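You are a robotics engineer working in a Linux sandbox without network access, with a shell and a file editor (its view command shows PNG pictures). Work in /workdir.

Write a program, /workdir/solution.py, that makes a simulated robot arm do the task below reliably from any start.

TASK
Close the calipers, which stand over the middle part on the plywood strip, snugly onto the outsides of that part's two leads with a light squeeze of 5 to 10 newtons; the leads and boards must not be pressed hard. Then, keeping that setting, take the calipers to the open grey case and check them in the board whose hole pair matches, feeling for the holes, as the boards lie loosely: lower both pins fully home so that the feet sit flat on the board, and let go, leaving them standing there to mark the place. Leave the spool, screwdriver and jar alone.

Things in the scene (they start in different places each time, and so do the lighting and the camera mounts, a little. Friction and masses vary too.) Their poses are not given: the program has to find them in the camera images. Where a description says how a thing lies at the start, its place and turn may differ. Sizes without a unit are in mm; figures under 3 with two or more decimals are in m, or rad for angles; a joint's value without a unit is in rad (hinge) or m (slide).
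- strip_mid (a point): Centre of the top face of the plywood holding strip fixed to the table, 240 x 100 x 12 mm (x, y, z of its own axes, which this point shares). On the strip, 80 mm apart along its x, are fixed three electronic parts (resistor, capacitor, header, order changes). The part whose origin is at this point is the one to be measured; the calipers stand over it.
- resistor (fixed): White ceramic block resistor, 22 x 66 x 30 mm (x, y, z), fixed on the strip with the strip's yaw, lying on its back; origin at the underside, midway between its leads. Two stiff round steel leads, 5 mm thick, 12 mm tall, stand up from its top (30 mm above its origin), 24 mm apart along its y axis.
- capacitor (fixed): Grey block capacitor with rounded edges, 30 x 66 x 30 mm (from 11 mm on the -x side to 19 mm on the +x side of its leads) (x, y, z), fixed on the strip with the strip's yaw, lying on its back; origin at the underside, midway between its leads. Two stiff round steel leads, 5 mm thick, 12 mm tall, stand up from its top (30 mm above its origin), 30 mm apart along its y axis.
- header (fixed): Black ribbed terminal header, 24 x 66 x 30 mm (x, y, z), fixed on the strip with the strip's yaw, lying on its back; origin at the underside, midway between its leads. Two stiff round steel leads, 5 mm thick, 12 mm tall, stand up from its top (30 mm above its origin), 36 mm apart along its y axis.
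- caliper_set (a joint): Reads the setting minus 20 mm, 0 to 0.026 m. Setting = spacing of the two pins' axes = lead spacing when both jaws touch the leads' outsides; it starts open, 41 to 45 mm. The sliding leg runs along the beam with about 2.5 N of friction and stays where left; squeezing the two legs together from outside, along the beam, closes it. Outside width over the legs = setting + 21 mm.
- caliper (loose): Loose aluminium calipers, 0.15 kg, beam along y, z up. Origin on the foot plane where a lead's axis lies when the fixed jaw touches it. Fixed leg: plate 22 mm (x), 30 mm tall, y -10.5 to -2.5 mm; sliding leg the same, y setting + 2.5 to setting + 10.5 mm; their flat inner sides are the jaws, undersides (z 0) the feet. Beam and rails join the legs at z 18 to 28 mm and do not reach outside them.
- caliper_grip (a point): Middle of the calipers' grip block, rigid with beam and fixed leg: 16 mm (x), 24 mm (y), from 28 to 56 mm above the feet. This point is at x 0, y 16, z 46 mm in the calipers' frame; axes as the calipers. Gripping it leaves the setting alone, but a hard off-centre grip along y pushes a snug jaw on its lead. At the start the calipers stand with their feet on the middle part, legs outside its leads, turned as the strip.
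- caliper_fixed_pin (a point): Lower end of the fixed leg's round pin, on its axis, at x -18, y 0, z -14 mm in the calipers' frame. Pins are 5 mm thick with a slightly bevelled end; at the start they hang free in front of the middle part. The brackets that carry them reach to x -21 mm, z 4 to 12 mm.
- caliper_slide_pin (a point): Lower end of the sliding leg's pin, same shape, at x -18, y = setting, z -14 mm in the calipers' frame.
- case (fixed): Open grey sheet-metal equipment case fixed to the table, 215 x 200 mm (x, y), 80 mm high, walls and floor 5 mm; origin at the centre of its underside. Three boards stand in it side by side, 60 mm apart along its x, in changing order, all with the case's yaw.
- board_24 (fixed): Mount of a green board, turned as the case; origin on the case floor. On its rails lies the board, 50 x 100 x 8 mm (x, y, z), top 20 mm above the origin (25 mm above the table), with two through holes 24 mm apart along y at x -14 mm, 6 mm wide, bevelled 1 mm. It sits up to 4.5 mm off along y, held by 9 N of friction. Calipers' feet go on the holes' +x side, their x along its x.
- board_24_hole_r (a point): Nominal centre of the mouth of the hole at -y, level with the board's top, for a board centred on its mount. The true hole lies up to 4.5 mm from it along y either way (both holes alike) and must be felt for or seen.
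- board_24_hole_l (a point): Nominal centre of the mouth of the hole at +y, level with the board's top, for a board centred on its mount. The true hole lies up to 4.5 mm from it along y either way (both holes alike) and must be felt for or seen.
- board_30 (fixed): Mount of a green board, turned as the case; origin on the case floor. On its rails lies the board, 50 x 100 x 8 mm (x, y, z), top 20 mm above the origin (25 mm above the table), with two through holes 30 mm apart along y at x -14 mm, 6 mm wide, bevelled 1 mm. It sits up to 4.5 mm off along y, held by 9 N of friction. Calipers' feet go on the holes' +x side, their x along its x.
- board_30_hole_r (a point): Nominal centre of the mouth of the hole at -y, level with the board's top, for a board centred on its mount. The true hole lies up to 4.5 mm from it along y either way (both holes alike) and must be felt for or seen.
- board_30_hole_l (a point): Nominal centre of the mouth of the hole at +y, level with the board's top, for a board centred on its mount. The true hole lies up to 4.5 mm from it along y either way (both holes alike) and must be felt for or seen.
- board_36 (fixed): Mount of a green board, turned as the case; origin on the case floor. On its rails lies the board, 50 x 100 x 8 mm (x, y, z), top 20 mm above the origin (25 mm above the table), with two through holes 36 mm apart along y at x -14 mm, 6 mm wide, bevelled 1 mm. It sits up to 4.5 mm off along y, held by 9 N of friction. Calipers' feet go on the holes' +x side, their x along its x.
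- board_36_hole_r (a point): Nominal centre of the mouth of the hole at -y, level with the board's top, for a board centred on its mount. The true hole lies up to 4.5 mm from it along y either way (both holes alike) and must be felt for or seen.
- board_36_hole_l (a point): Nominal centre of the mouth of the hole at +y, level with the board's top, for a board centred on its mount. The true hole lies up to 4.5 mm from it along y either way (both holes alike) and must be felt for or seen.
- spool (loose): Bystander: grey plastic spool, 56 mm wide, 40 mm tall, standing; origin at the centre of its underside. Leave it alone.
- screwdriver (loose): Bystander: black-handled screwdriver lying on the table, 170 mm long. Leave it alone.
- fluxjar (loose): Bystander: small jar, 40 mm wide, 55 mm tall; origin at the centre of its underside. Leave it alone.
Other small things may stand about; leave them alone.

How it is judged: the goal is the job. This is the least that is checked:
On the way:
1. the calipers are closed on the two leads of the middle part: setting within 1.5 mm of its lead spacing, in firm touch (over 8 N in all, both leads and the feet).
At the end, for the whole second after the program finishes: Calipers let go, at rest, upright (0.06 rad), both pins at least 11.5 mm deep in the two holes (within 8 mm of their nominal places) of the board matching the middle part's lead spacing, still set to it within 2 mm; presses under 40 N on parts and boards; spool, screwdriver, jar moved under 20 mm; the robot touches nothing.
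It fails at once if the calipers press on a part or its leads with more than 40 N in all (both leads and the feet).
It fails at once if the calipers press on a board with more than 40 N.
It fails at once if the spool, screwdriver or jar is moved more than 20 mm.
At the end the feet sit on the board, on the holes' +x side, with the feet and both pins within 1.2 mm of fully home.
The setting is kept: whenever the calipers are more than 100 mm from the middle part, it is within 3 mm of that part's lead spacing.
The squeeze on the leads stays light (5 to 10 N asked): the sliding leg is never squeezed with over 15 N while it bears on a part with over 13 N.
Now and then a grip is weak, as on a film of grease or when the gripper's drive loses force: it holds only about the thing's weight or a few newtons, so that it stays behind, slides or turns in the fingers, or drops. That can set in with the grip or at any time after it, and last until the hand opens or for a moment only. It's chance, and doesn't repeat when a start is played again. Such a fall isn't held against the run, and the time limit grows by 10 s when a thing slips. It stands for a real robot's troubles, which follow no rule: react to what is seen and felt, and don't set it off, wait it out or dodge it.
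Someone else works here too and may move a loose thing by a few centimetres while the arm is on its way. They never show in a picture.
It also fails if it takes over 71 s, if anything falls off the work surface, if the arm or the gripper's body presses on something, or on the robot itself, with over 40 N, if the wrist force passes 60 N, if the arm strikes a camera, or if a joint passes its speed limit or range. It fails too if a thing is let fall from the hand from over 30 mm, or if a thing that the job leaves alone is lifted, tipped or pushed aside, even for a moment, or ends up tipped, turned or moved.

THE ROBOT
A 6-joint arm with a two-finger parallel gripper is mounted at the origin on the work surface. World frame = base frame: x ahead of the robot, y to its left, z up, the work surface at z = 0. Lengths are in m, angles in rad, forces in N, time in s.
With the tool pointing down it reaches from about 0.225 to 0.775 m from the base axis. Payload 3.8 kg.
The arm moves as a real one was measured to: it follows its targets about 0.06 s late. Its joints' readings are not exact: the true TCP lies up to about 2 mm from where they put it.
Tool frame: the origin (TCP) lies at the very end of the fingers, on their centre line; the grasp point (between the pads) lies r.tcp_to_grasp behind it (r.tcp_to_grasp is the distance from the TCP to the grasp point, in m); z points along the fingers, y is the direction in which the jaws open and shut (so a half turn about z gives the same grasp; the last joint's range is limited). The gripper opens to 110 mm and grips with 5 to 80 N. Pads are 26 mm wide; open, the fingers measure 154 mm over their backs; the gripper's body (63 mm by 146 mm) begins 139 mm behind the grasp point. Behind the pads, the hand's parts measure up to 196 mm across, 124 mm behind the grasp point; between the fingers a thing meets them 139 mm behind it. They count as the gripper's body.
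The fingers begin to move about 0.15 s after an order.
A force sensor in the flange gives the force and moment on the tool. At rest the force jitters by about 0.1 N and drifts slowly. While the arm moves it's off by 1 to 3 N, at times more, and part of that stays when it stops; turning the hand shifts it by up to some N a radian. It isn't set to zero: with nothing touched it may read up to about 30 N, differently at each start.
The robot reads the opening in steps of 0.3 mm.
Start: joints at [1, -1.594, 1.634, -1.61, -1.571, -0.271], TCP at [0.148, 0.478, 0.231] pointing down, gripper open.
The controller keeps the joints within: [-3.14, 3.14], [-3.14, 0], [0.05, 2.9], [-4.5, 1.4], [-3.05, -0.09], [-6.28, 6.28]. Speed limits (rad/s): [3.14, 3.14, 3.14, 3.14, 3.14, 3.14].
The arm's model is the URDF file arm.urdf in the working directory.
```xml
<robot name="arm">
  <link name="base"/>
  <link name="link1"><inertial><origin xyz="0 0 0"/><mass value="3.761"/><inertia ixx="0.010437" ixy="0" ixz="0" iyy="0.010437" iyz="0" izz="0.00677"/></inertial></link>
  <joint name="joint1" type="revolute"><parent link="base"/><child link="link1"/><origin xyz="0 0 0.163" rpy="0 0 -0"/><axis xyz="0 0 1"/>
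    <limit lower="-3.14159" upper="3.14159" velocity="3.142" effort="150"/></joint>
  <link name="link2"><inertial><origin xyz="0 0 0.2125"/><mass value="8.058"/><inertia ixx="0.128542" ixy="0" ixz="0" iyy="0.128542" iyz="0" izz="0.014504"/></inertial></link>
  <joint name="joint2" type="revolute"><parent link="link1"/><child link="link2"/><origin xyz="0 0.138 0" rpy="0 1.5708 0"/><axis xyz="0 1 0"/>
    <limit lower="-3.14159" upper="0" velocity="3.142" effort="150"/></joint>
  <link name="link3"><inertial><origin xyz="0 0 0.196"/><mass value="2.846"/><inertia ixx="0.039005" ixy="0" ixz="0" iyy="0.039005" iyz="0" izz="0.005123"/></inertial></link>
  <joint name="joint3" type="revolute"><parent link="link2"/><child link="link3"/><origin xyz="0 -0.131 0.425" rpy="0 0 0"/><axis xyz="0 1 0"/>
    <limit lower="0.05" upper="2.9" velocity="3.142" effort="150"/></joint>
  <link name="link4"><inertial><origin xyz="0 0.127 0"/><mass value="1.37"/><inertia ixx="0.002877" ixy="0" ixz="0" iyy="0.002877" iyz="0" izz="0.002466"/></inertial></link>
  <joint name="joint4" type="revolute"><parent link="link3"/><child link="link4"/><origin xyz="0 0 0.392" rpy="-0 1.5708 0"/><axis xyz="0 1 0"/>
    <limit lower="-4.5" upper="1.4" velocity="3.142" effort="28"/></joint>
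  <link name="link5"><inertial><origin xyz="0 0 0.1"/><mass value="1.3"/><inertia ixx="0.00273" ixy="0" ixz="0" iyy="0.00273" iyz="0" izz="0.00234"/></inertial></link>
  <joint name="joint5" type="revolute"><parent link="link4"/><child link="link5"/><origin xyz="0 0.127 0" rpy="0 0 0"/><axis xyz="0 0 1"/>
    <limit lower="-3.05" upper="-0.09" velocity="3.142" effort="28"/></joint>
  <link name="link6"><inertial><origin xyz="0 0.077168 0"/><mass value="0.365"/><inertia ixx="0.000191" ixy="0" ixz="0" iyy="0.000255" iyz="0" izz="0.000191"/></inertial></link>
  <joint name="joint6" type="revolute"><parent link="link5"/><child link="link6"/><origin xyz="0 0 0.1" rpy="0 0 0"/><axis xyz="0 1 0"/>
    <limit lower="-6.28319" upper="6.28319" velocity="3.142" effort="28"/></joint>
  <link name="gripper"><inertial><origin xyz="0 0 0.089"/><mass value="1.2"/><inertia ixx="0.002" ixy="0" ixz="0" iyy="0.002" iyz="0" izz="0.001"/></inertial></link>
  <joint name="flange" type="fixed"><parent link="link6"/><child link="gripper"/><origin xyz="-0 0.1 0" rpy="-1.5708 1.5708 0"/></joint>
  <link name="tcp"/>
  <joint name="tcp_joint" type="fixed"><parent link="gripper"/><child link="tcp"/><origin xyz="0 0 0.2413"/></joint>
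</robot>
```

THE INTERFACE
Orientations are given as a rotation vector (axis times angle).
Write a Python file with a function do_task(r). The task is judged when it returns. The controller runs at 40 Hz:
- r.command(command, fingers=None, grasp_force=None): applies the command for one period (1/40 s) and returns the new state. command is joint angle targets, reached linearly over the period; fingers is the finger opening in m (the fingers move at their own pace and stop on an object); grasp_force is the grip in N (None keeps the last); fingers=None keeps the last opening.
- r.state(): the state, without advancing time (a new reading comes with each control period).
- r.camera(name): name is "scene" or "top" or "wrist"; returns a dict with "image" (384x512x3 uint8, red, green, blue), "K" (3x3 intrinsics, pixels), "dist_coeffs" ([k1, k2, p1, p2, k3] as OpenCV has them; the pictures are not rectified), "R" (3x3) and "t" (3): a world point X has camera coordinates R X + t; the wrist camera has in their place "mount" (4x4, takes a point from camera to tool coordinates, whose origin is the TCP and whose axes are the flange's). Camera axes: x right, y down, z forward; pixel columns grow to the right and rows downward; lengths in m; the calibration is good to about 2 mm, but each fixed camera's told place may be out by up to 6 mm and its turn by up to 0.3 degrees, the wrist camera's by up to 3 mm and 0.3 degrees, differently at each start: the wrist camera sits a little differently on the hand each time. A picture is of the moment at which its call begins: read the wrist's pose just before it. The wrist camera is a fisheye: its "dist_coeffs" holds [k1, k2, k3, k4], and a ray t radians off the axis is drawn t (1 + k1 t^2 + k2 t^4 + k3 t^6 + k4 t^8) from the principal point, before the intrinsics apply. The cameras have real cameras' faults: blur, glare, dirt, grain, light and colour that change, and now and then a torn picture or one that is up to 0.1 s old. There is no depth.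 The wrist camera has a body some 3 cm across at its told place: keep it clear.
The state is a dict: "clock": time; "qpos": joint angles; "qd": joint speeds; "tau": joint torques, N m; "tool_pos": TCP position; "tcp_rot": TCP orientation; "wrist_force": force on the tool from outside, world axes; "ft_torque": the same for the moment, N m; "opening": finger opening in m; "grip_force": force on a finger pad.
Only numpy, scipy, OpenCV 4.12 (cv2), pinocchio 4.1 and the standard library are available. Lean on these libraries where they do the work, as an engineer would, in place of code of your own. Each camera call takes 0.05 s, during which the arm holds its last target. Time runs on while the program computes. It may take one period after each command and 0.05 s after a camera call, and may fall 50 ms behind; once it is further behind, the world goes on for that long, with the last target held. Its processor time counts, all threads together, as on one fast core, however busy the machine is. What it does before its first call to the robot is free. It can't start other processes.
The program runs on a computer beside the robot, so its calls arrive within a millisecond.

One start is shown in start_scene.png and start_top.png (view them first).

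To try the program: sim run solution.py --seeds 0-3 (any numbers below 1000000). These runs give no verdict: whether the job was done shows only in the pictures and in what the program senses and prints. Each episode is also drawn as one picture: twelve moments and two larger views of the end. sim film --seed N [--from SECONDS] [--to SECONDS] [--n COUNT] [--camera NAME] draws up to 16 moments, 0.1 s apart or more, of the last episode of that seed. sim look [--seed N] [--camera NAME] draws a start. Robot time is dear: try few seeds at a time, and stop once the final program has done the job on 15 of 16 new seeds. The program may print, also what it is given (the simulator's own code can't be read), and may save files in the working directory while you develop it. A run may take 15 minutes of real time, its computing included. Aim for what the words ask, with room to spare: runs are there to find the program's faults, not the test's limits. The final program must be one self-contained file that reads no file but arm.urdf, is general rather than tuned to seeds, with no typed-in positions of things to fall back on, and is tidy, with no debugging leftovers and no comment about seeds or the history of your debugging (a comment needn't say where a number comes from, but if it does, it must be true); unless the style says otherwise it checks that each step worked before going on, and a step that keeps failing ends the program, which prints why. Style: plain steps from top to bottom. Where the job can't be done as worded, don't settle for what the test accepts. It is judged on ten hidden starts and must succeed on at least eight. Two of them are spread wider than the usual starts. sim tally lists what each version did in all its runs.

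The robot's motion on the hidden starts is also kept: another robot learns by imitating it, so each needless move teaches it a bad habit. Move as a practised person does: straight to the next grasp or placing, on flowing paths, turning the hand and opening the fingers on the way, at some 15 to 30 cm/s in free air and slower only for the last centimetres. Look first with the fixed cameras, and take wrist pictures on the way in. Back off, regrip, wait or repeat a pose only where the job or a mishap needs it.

View /workdir/start_scene.png

View /workdir/start_top.png

```bash
cd /workdir; ls -la; sim --help; sim run --help; sim look --help; sim film --help; nproc; python3 -V
```

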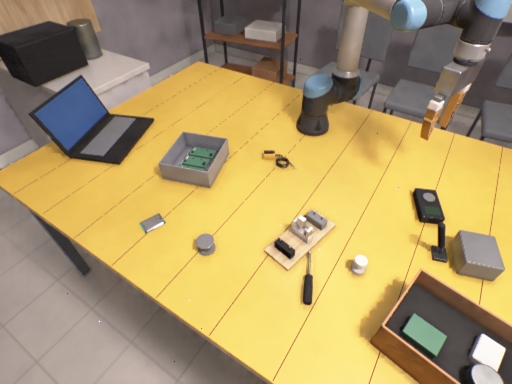

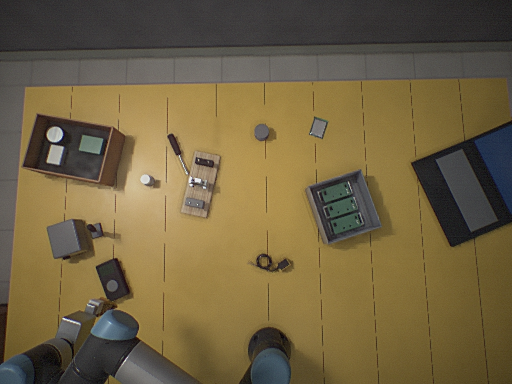

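```text
total 536
drwxr-xr-x  3 agent agent   4096 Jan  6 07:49 .
drwxr-xr-x 23 root  root    4096 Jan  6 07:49 ..
-rw-r--r--  1 agent agent   2853 Jan  1  1970 arm.urdf
drwxr-xr-x  2 agent agent   4096 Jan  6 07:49 pics
-rw-r--r--  1 agent agent 233441 Jan  1  1970 start_scene.png
-rw-r--r--  1 agent agent 297169 Jan  1  1970 start_top.png
usage: sim [-h] {run,look,film,tally} ...

positional arguments:
  {run,look,film,tally}

options:
  -h, --help            show this help message and exit
usage: sim run [-h] [--seeds SEEDS] [--film] program

positional arguments:
  program

options:
  -h, --help     show this help message and exit
  --seeds SEEDS
  --film
usage: sim look [-h] [--seed SEED] [--camera CAMERA]

options:
  -h, --help       show this help message and exit
  --seed SEED
  --camera CAMERA
usage: sim film [-h] [--seed SEED] [--from START] [--to STOP] [--n N]
                [--camera CAMERA]

options:
  -h, --help       show this help message and exit
  --seed SEED
  --from START
  --to STOP
  --n N
  --camera CAMERA
4
Python 3.13.15
```

```bash
cd /workdir; for s in 0 1 2 3 4 5; do for c in top scene; do sim look --seed $s --camera $c; done; done; sim look --seed 0 --camera wrist; ls pics; sim tally
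```

```text
picture: /workdir/pics/look_1.png
picture: /workdir/pics/look_2.png
picture: /workdir/pics/look_3.png
picture: /workdir/pics/look_4.png
picture: /workdir/pics/look_5.png
picture: /workdir/pics/look_6.png
picture: /workdir/pics/look_7.png
picture: /workdir/pics/look_8.png
picture: /workdir/pics/look_9.png
picture: /workdir/pics/look_10.png
picture: /workdir/pics/look_11.png
picture: /workdir/pics/look_12.png
picture: /workdir/pics/look_13.png
look_1.png
look_10.png
look_11.png
look_12.png
look_13.png
look_2.png
look_3.png
look_4.png
look_5.png
look_6.png
look_7.png
look_8.png
look_9.png
no runs yet
```

```bash
cd /workdir; python3 -c "
import cv2,numpy as np
I=[cv2.imread(f'pics/look_{i}.png') for i in range(1,14)]
print([i.shape for i in I])
cv2.imwrite('m_top.png',np.vstack([np.hstack(I[0:6:2]),np.hstack(I[6:12:2])]))
cv2.imwrite('m_scene.png',np.vstack([np.hstack(I[1:6:2]),np.hstack(I[7:12:2])]))
"
```

View /workdir/m_top.png

View /workdir/m_scene.png

View /workdir/pics/look_13.png

```text
[(384, 512, 3), (384, 512, 3), (384, 512, 3), (384, 512, 3), (384, 512, 3), (384, 512, 3), (384, 512, 3), (384, 512, 3), (384, 512, 3), (384, 512, 3), (384, 512, 3), (384, 512, 3), (384, 512, 3)]
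```

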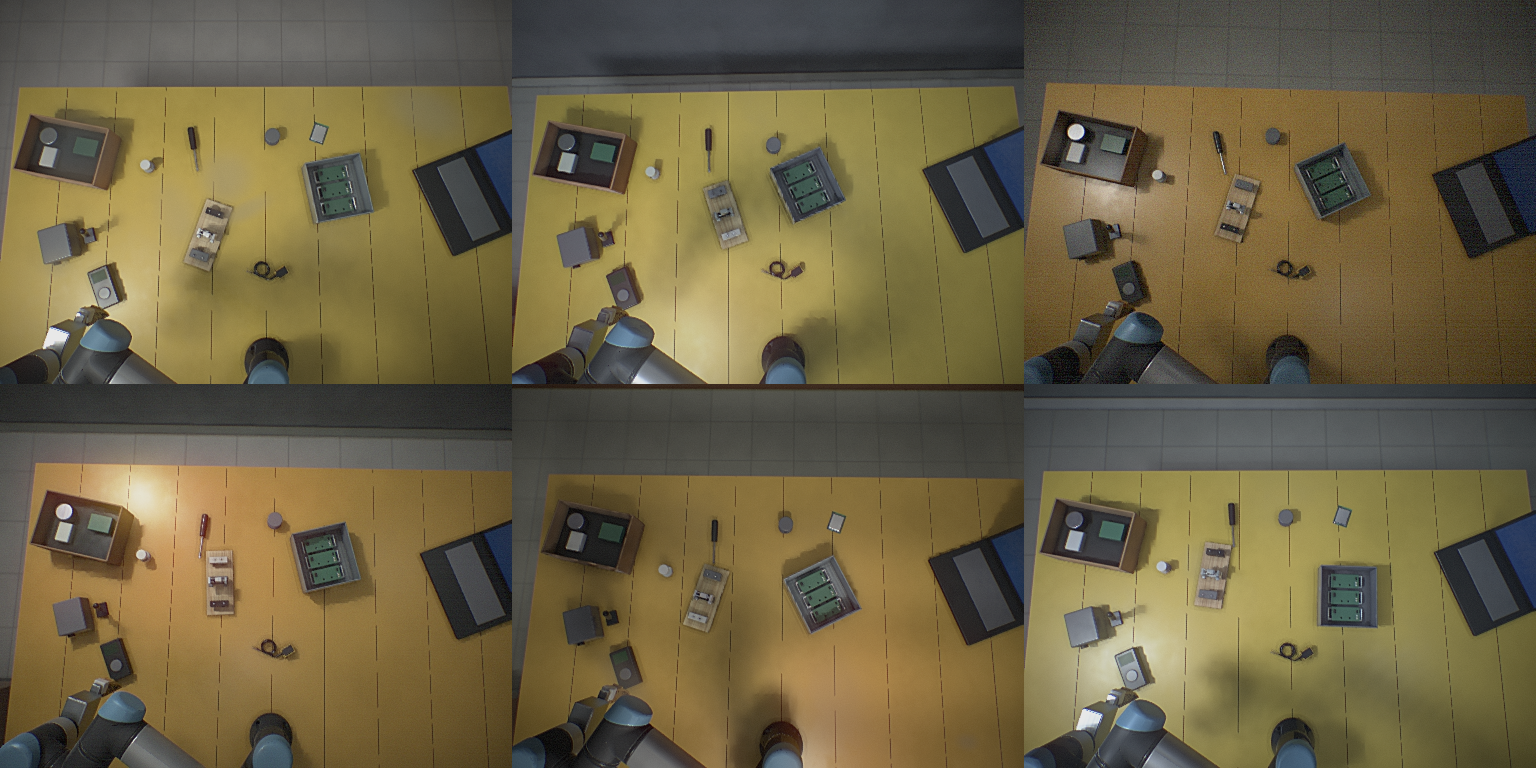

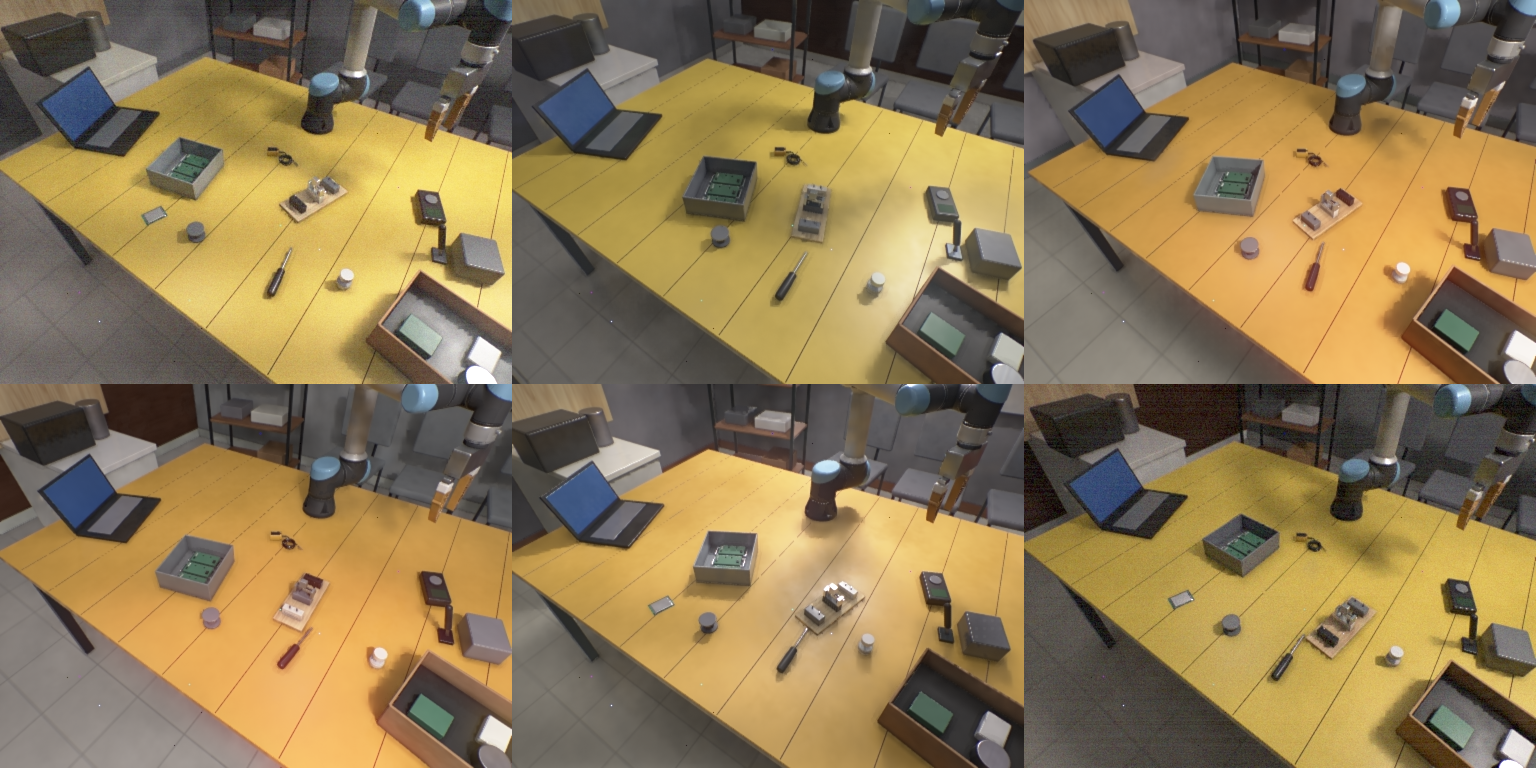

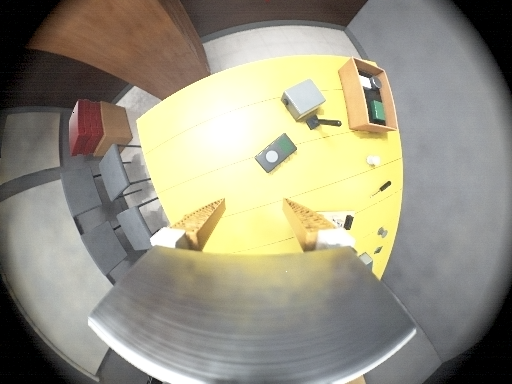

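```bash
cd /workdir; mkdir -p d; cat > p0.py <<'E'
import numpy as np, pickle, time
def do_task(r):
    np.set_printoptions(precision=4,suppress=True)
    print(r.state(), r.tcp_to_grasp, [a for a in dir(r) if not a.startswith('_')])
    D={}
    for n in ['top','scene','wrist']:
        c=r.camera(n); D[n]=c
        print(n,{k:v for k,v in c.items() if k!='image'})
    pickle.dump(D,open('d/p0.pkl','wb'))
E
sim run p0.py --seeds 0
python3 -c "
import cv2,numpy as np
a=cv2.imread('start_top.png');b=cv2.imread('start_scene.png')
f=lambda i,x,y:cv2.resize(i[y-50:y+50,x-50:x+50],None,fx=6,fy=6,interpolation=cv2.INTER_CUBIC)
cv2.imwrite('z.png',np.vstack([np.hstack([f(a,200,185),f(a,343,207)]),np.hstack([f(b,300,238),f(b,195,160)])]))
"
```

View /workdir/z.png

```text
seed 0: ran (1.45 s)
  peaks (forces smoothed over 0.04 s; joint_speed as a share of its limit): {'wrist_N': 0.02, 'joint_speed': 0.0}
  printed:
    {'clock': 0.0, 'qpos': array([ 0.9997, -1.5943,  1.6338, -1.6103, -1.5708, -0.2713]), 'qd': array([ 0.0018, -0.0011, -0.0034, -0.0016, -0.0026,  0.    ]), 'tau': array([  0.0244, -23.382 , -24.5681,  -2.8506,   0.0013,   0.0119]), 'tool_pos': array([0.1477, 0.4777, 0.2311]), 'tcp_rot': array([ 1.8648, -2.5283,  0.    ]), 'wrist_force': array([  4.2508,   7.9094, -13.2317]), 'ft_torque': array([ 0.3392, -0.0399,  0.0859]), 'grip_force': 0.0, 'opening': 0.11040799999999999} 0.0189 ['PlanningError', 'camera', 'command', 'state', 'tcp_to_grasp']
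    top {'K': array([[330.5333,   0.    , 255.5   ],
           [  0.    , 330.5333, 191.5   ],
           [  0.    ,   0.    ,   1.    ]]), 'dist_coeffs': array([-0.,  0.,  0.,  0.,  0.]), 'R': array([[-0.0073, -1.    ,  0.0018],
           [-0.9888,  0.007 , -0.1494],
           [ 0.1494, -0.0029, -0.9888]]), 't': array([0.0395, 0.5825, 1.1343])}
    scene {'K': array([[313.264,   0.   , 255.836],
           [  0.   , 312.904, 190.708],
           [  0.   ,   0.   ,   1.   ]]), 'dist_coeffs': array([-0.0539,  0.0591, -0.0008,  0.0007, -0.0192]), 'R': array([[-0.5679,  0.8231,  0.0079],
           [ 0.5834,  0.4092, -0.7016],
           [-0.5807, -0.3938, -0.7125]]), 't': array([ 0.2765, -0.2986,  1.4524])}
    wrist {'K': array([[122.  ,   0.  , 256.3 ],
           [  0.  , 121.76, 189.62],
           [  0.  ,   0.  ,   1.  ]]), 'dist_coeffs': array([ 0.1013, -0.0175,  0.    ,  0.    ]), 'mount': array([[ 0.0005,  0.9712,  0.2384, -0.0785],
           [-1.    ,  0.0005, -0.0001, -0.0074],
           [-0.0002, -0.2384,  0.9712, -0.2206],
           [ 0.    ,  0.    ,  0.    ,  1.    ]])}
1 run
```

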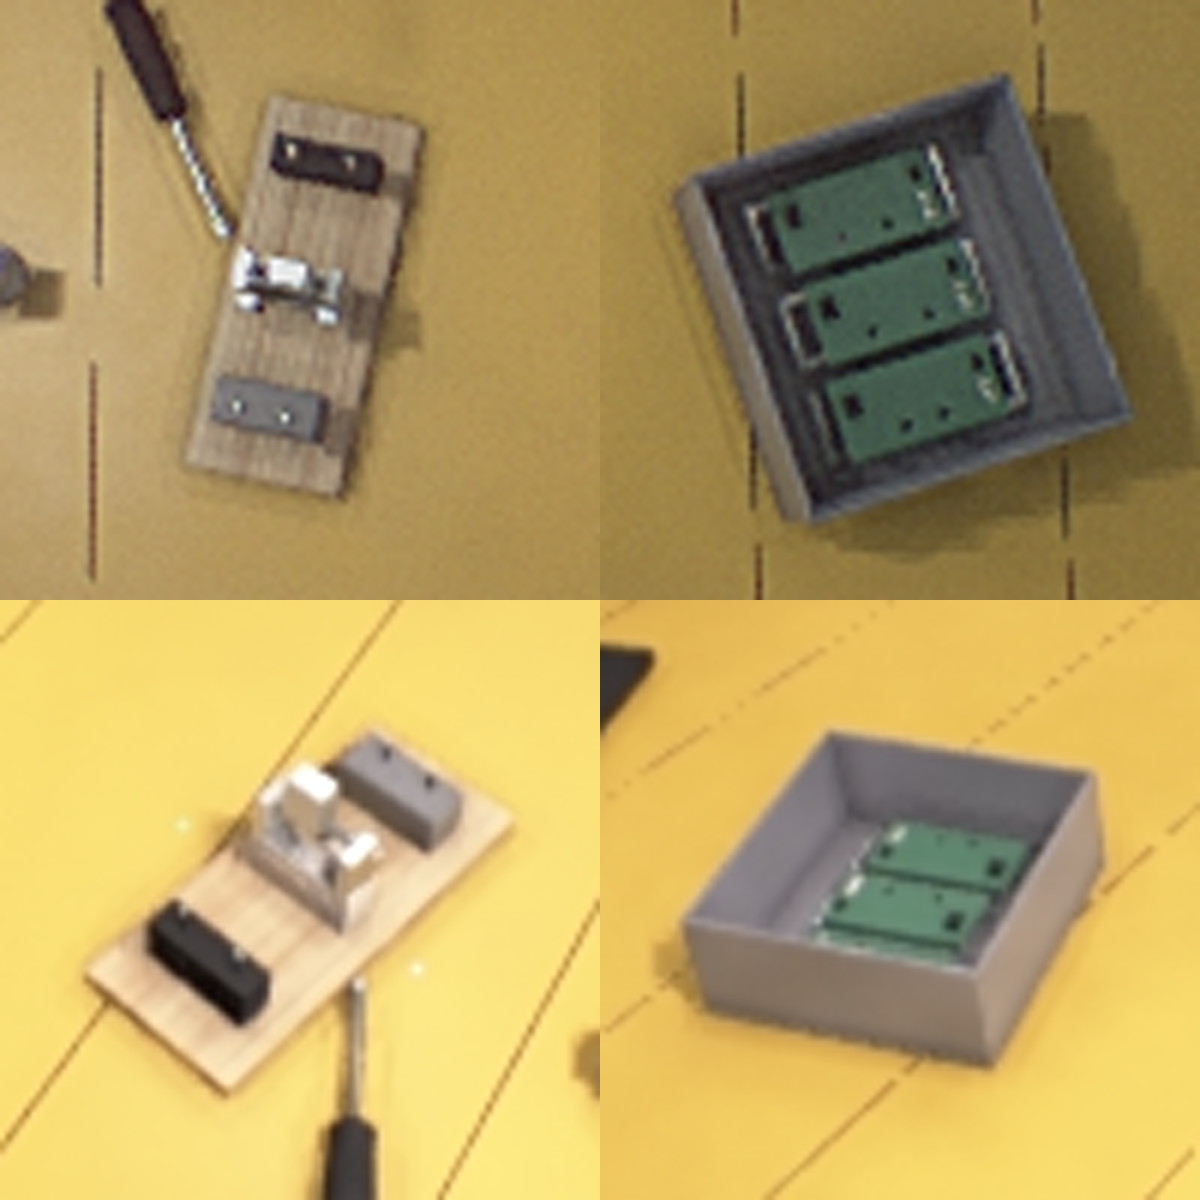

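```bash
cd /workdir; cat > p0.py <<'E'
import numpy as np, pickle, time, os
def do_task(r):
    D={n:r.camera(n) for n in ['top','scene','wrist']}
    D['state']=r.state()
    k=len([f for f in os.listdir('d') if f.startswith('s_')])
    pickle.dump(D,open(f'd/s_{k}_{int(abs(D["top"]["t"][0])*1e5)}.pkl','wb'))
    print(D['top']['t'],D['wrist']['mount'][:3,3],D['wrist']['mount'][:3,2],D['wrist']['K'][0])
E
sim run p0.py --seeds 1-6; ls d; ls pics
```

```text
seed 1: ran (1.45 s)
  peaks (forces smoothed over 0.04 s; joint_speed as a share of its limit): {'wrist_N': 0.02, 'joint_speed': 0.0}
  printed:
    [0.06024384 0.57570434 1.1539221 ] [-0.07854252 -0.00737431 -0.22058633] [ 2.38356539e-01 -5.86730397e-05  9.71177717e-01] [122.    0.  256.3]
seed 2: ran (1.45 s)
  peaks (forces smoothed over 0.04 s; joint_speed as a share of its limit): {'wrist_N': 0.02, 'joint_speed': 0.0}
  printed:
    [0.02695956 0.58448318 1.16275071] [-0.07854575 -0.00737478 -0.22058351] [ 2.38356539e-01 -5.86730397e-05  9.71177717e-01] [122.    0.  256.3]
seed 3: ran (1.45 s)
  peaks (forces smoothed over 0.04 s; joint_speed as a share of its limit): {'wrist_N': 0.02, 'joint_speed': 0.0}
  printed:
    [0.04883398 0.56432004 1.17467752] [-0.07854407 -0.00737616 -0.22058759] [ 2.38356539e-01 -5.86730397e-05  9.71177717e-01] [122.    0.  256.3]
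seed 4: ran (1.45 s)
  peaks (forces smoothed over 0.04 s; joint_speed as a share of its limit): {'wrist_N': 0.02, 'joint_speed': 0.0}
  printed:
    [0.05122367 0.58492025 1.15126467] [-0.07854115 -0.00737314 -0.22058596] [ 2.38356539e-01 -5.86730397e-05  9.71177717e-01] [122.    0.  256.3]
seed 5: ran (1.45 s)
  peaks (forces smoothed over 0.04 s; joint_speed as a share of its limit): {'wrist_N': 0.02, 'joint_speed': 0.0}
  printed:
    [0.04637867 0.57136596 1.15039235] [-0.07854587 -0.00737628 -0.22058579] [ 2.38356539e-01 -5.86730397e-05  9.71177717e-01] [122.    0.  256.3]
seed 6: ran (1.45 s)
  peaks (forces smoothed over 0.04 s; joint_speed as a share of its limit): {'wrist_N': 0.02, 'joint_speed': 0.0}
  printed:
    [0.02856247 0.58625648 1.1545528 ] [-0.07854293 -0.00737478 -0.22058663] [ 2.38356539e-01 -5.86730397e-05  9.71177717e-01] [122.    0.  256.3]
6 run
p0.pkl
s_0_5122.pkl
s_1_4883.pkl
s_2_2695.pkl
s_3_6024.pkl
s_4_4637.pkl
s_5_2856.pkl
look_1.png
look_10.png
look_11.png
look_12.png
look_13.png
look_2.png
look_3.png
look_4.png
look_5.png
look_6.png
look_7.png
look_8.png
look_9.png
```

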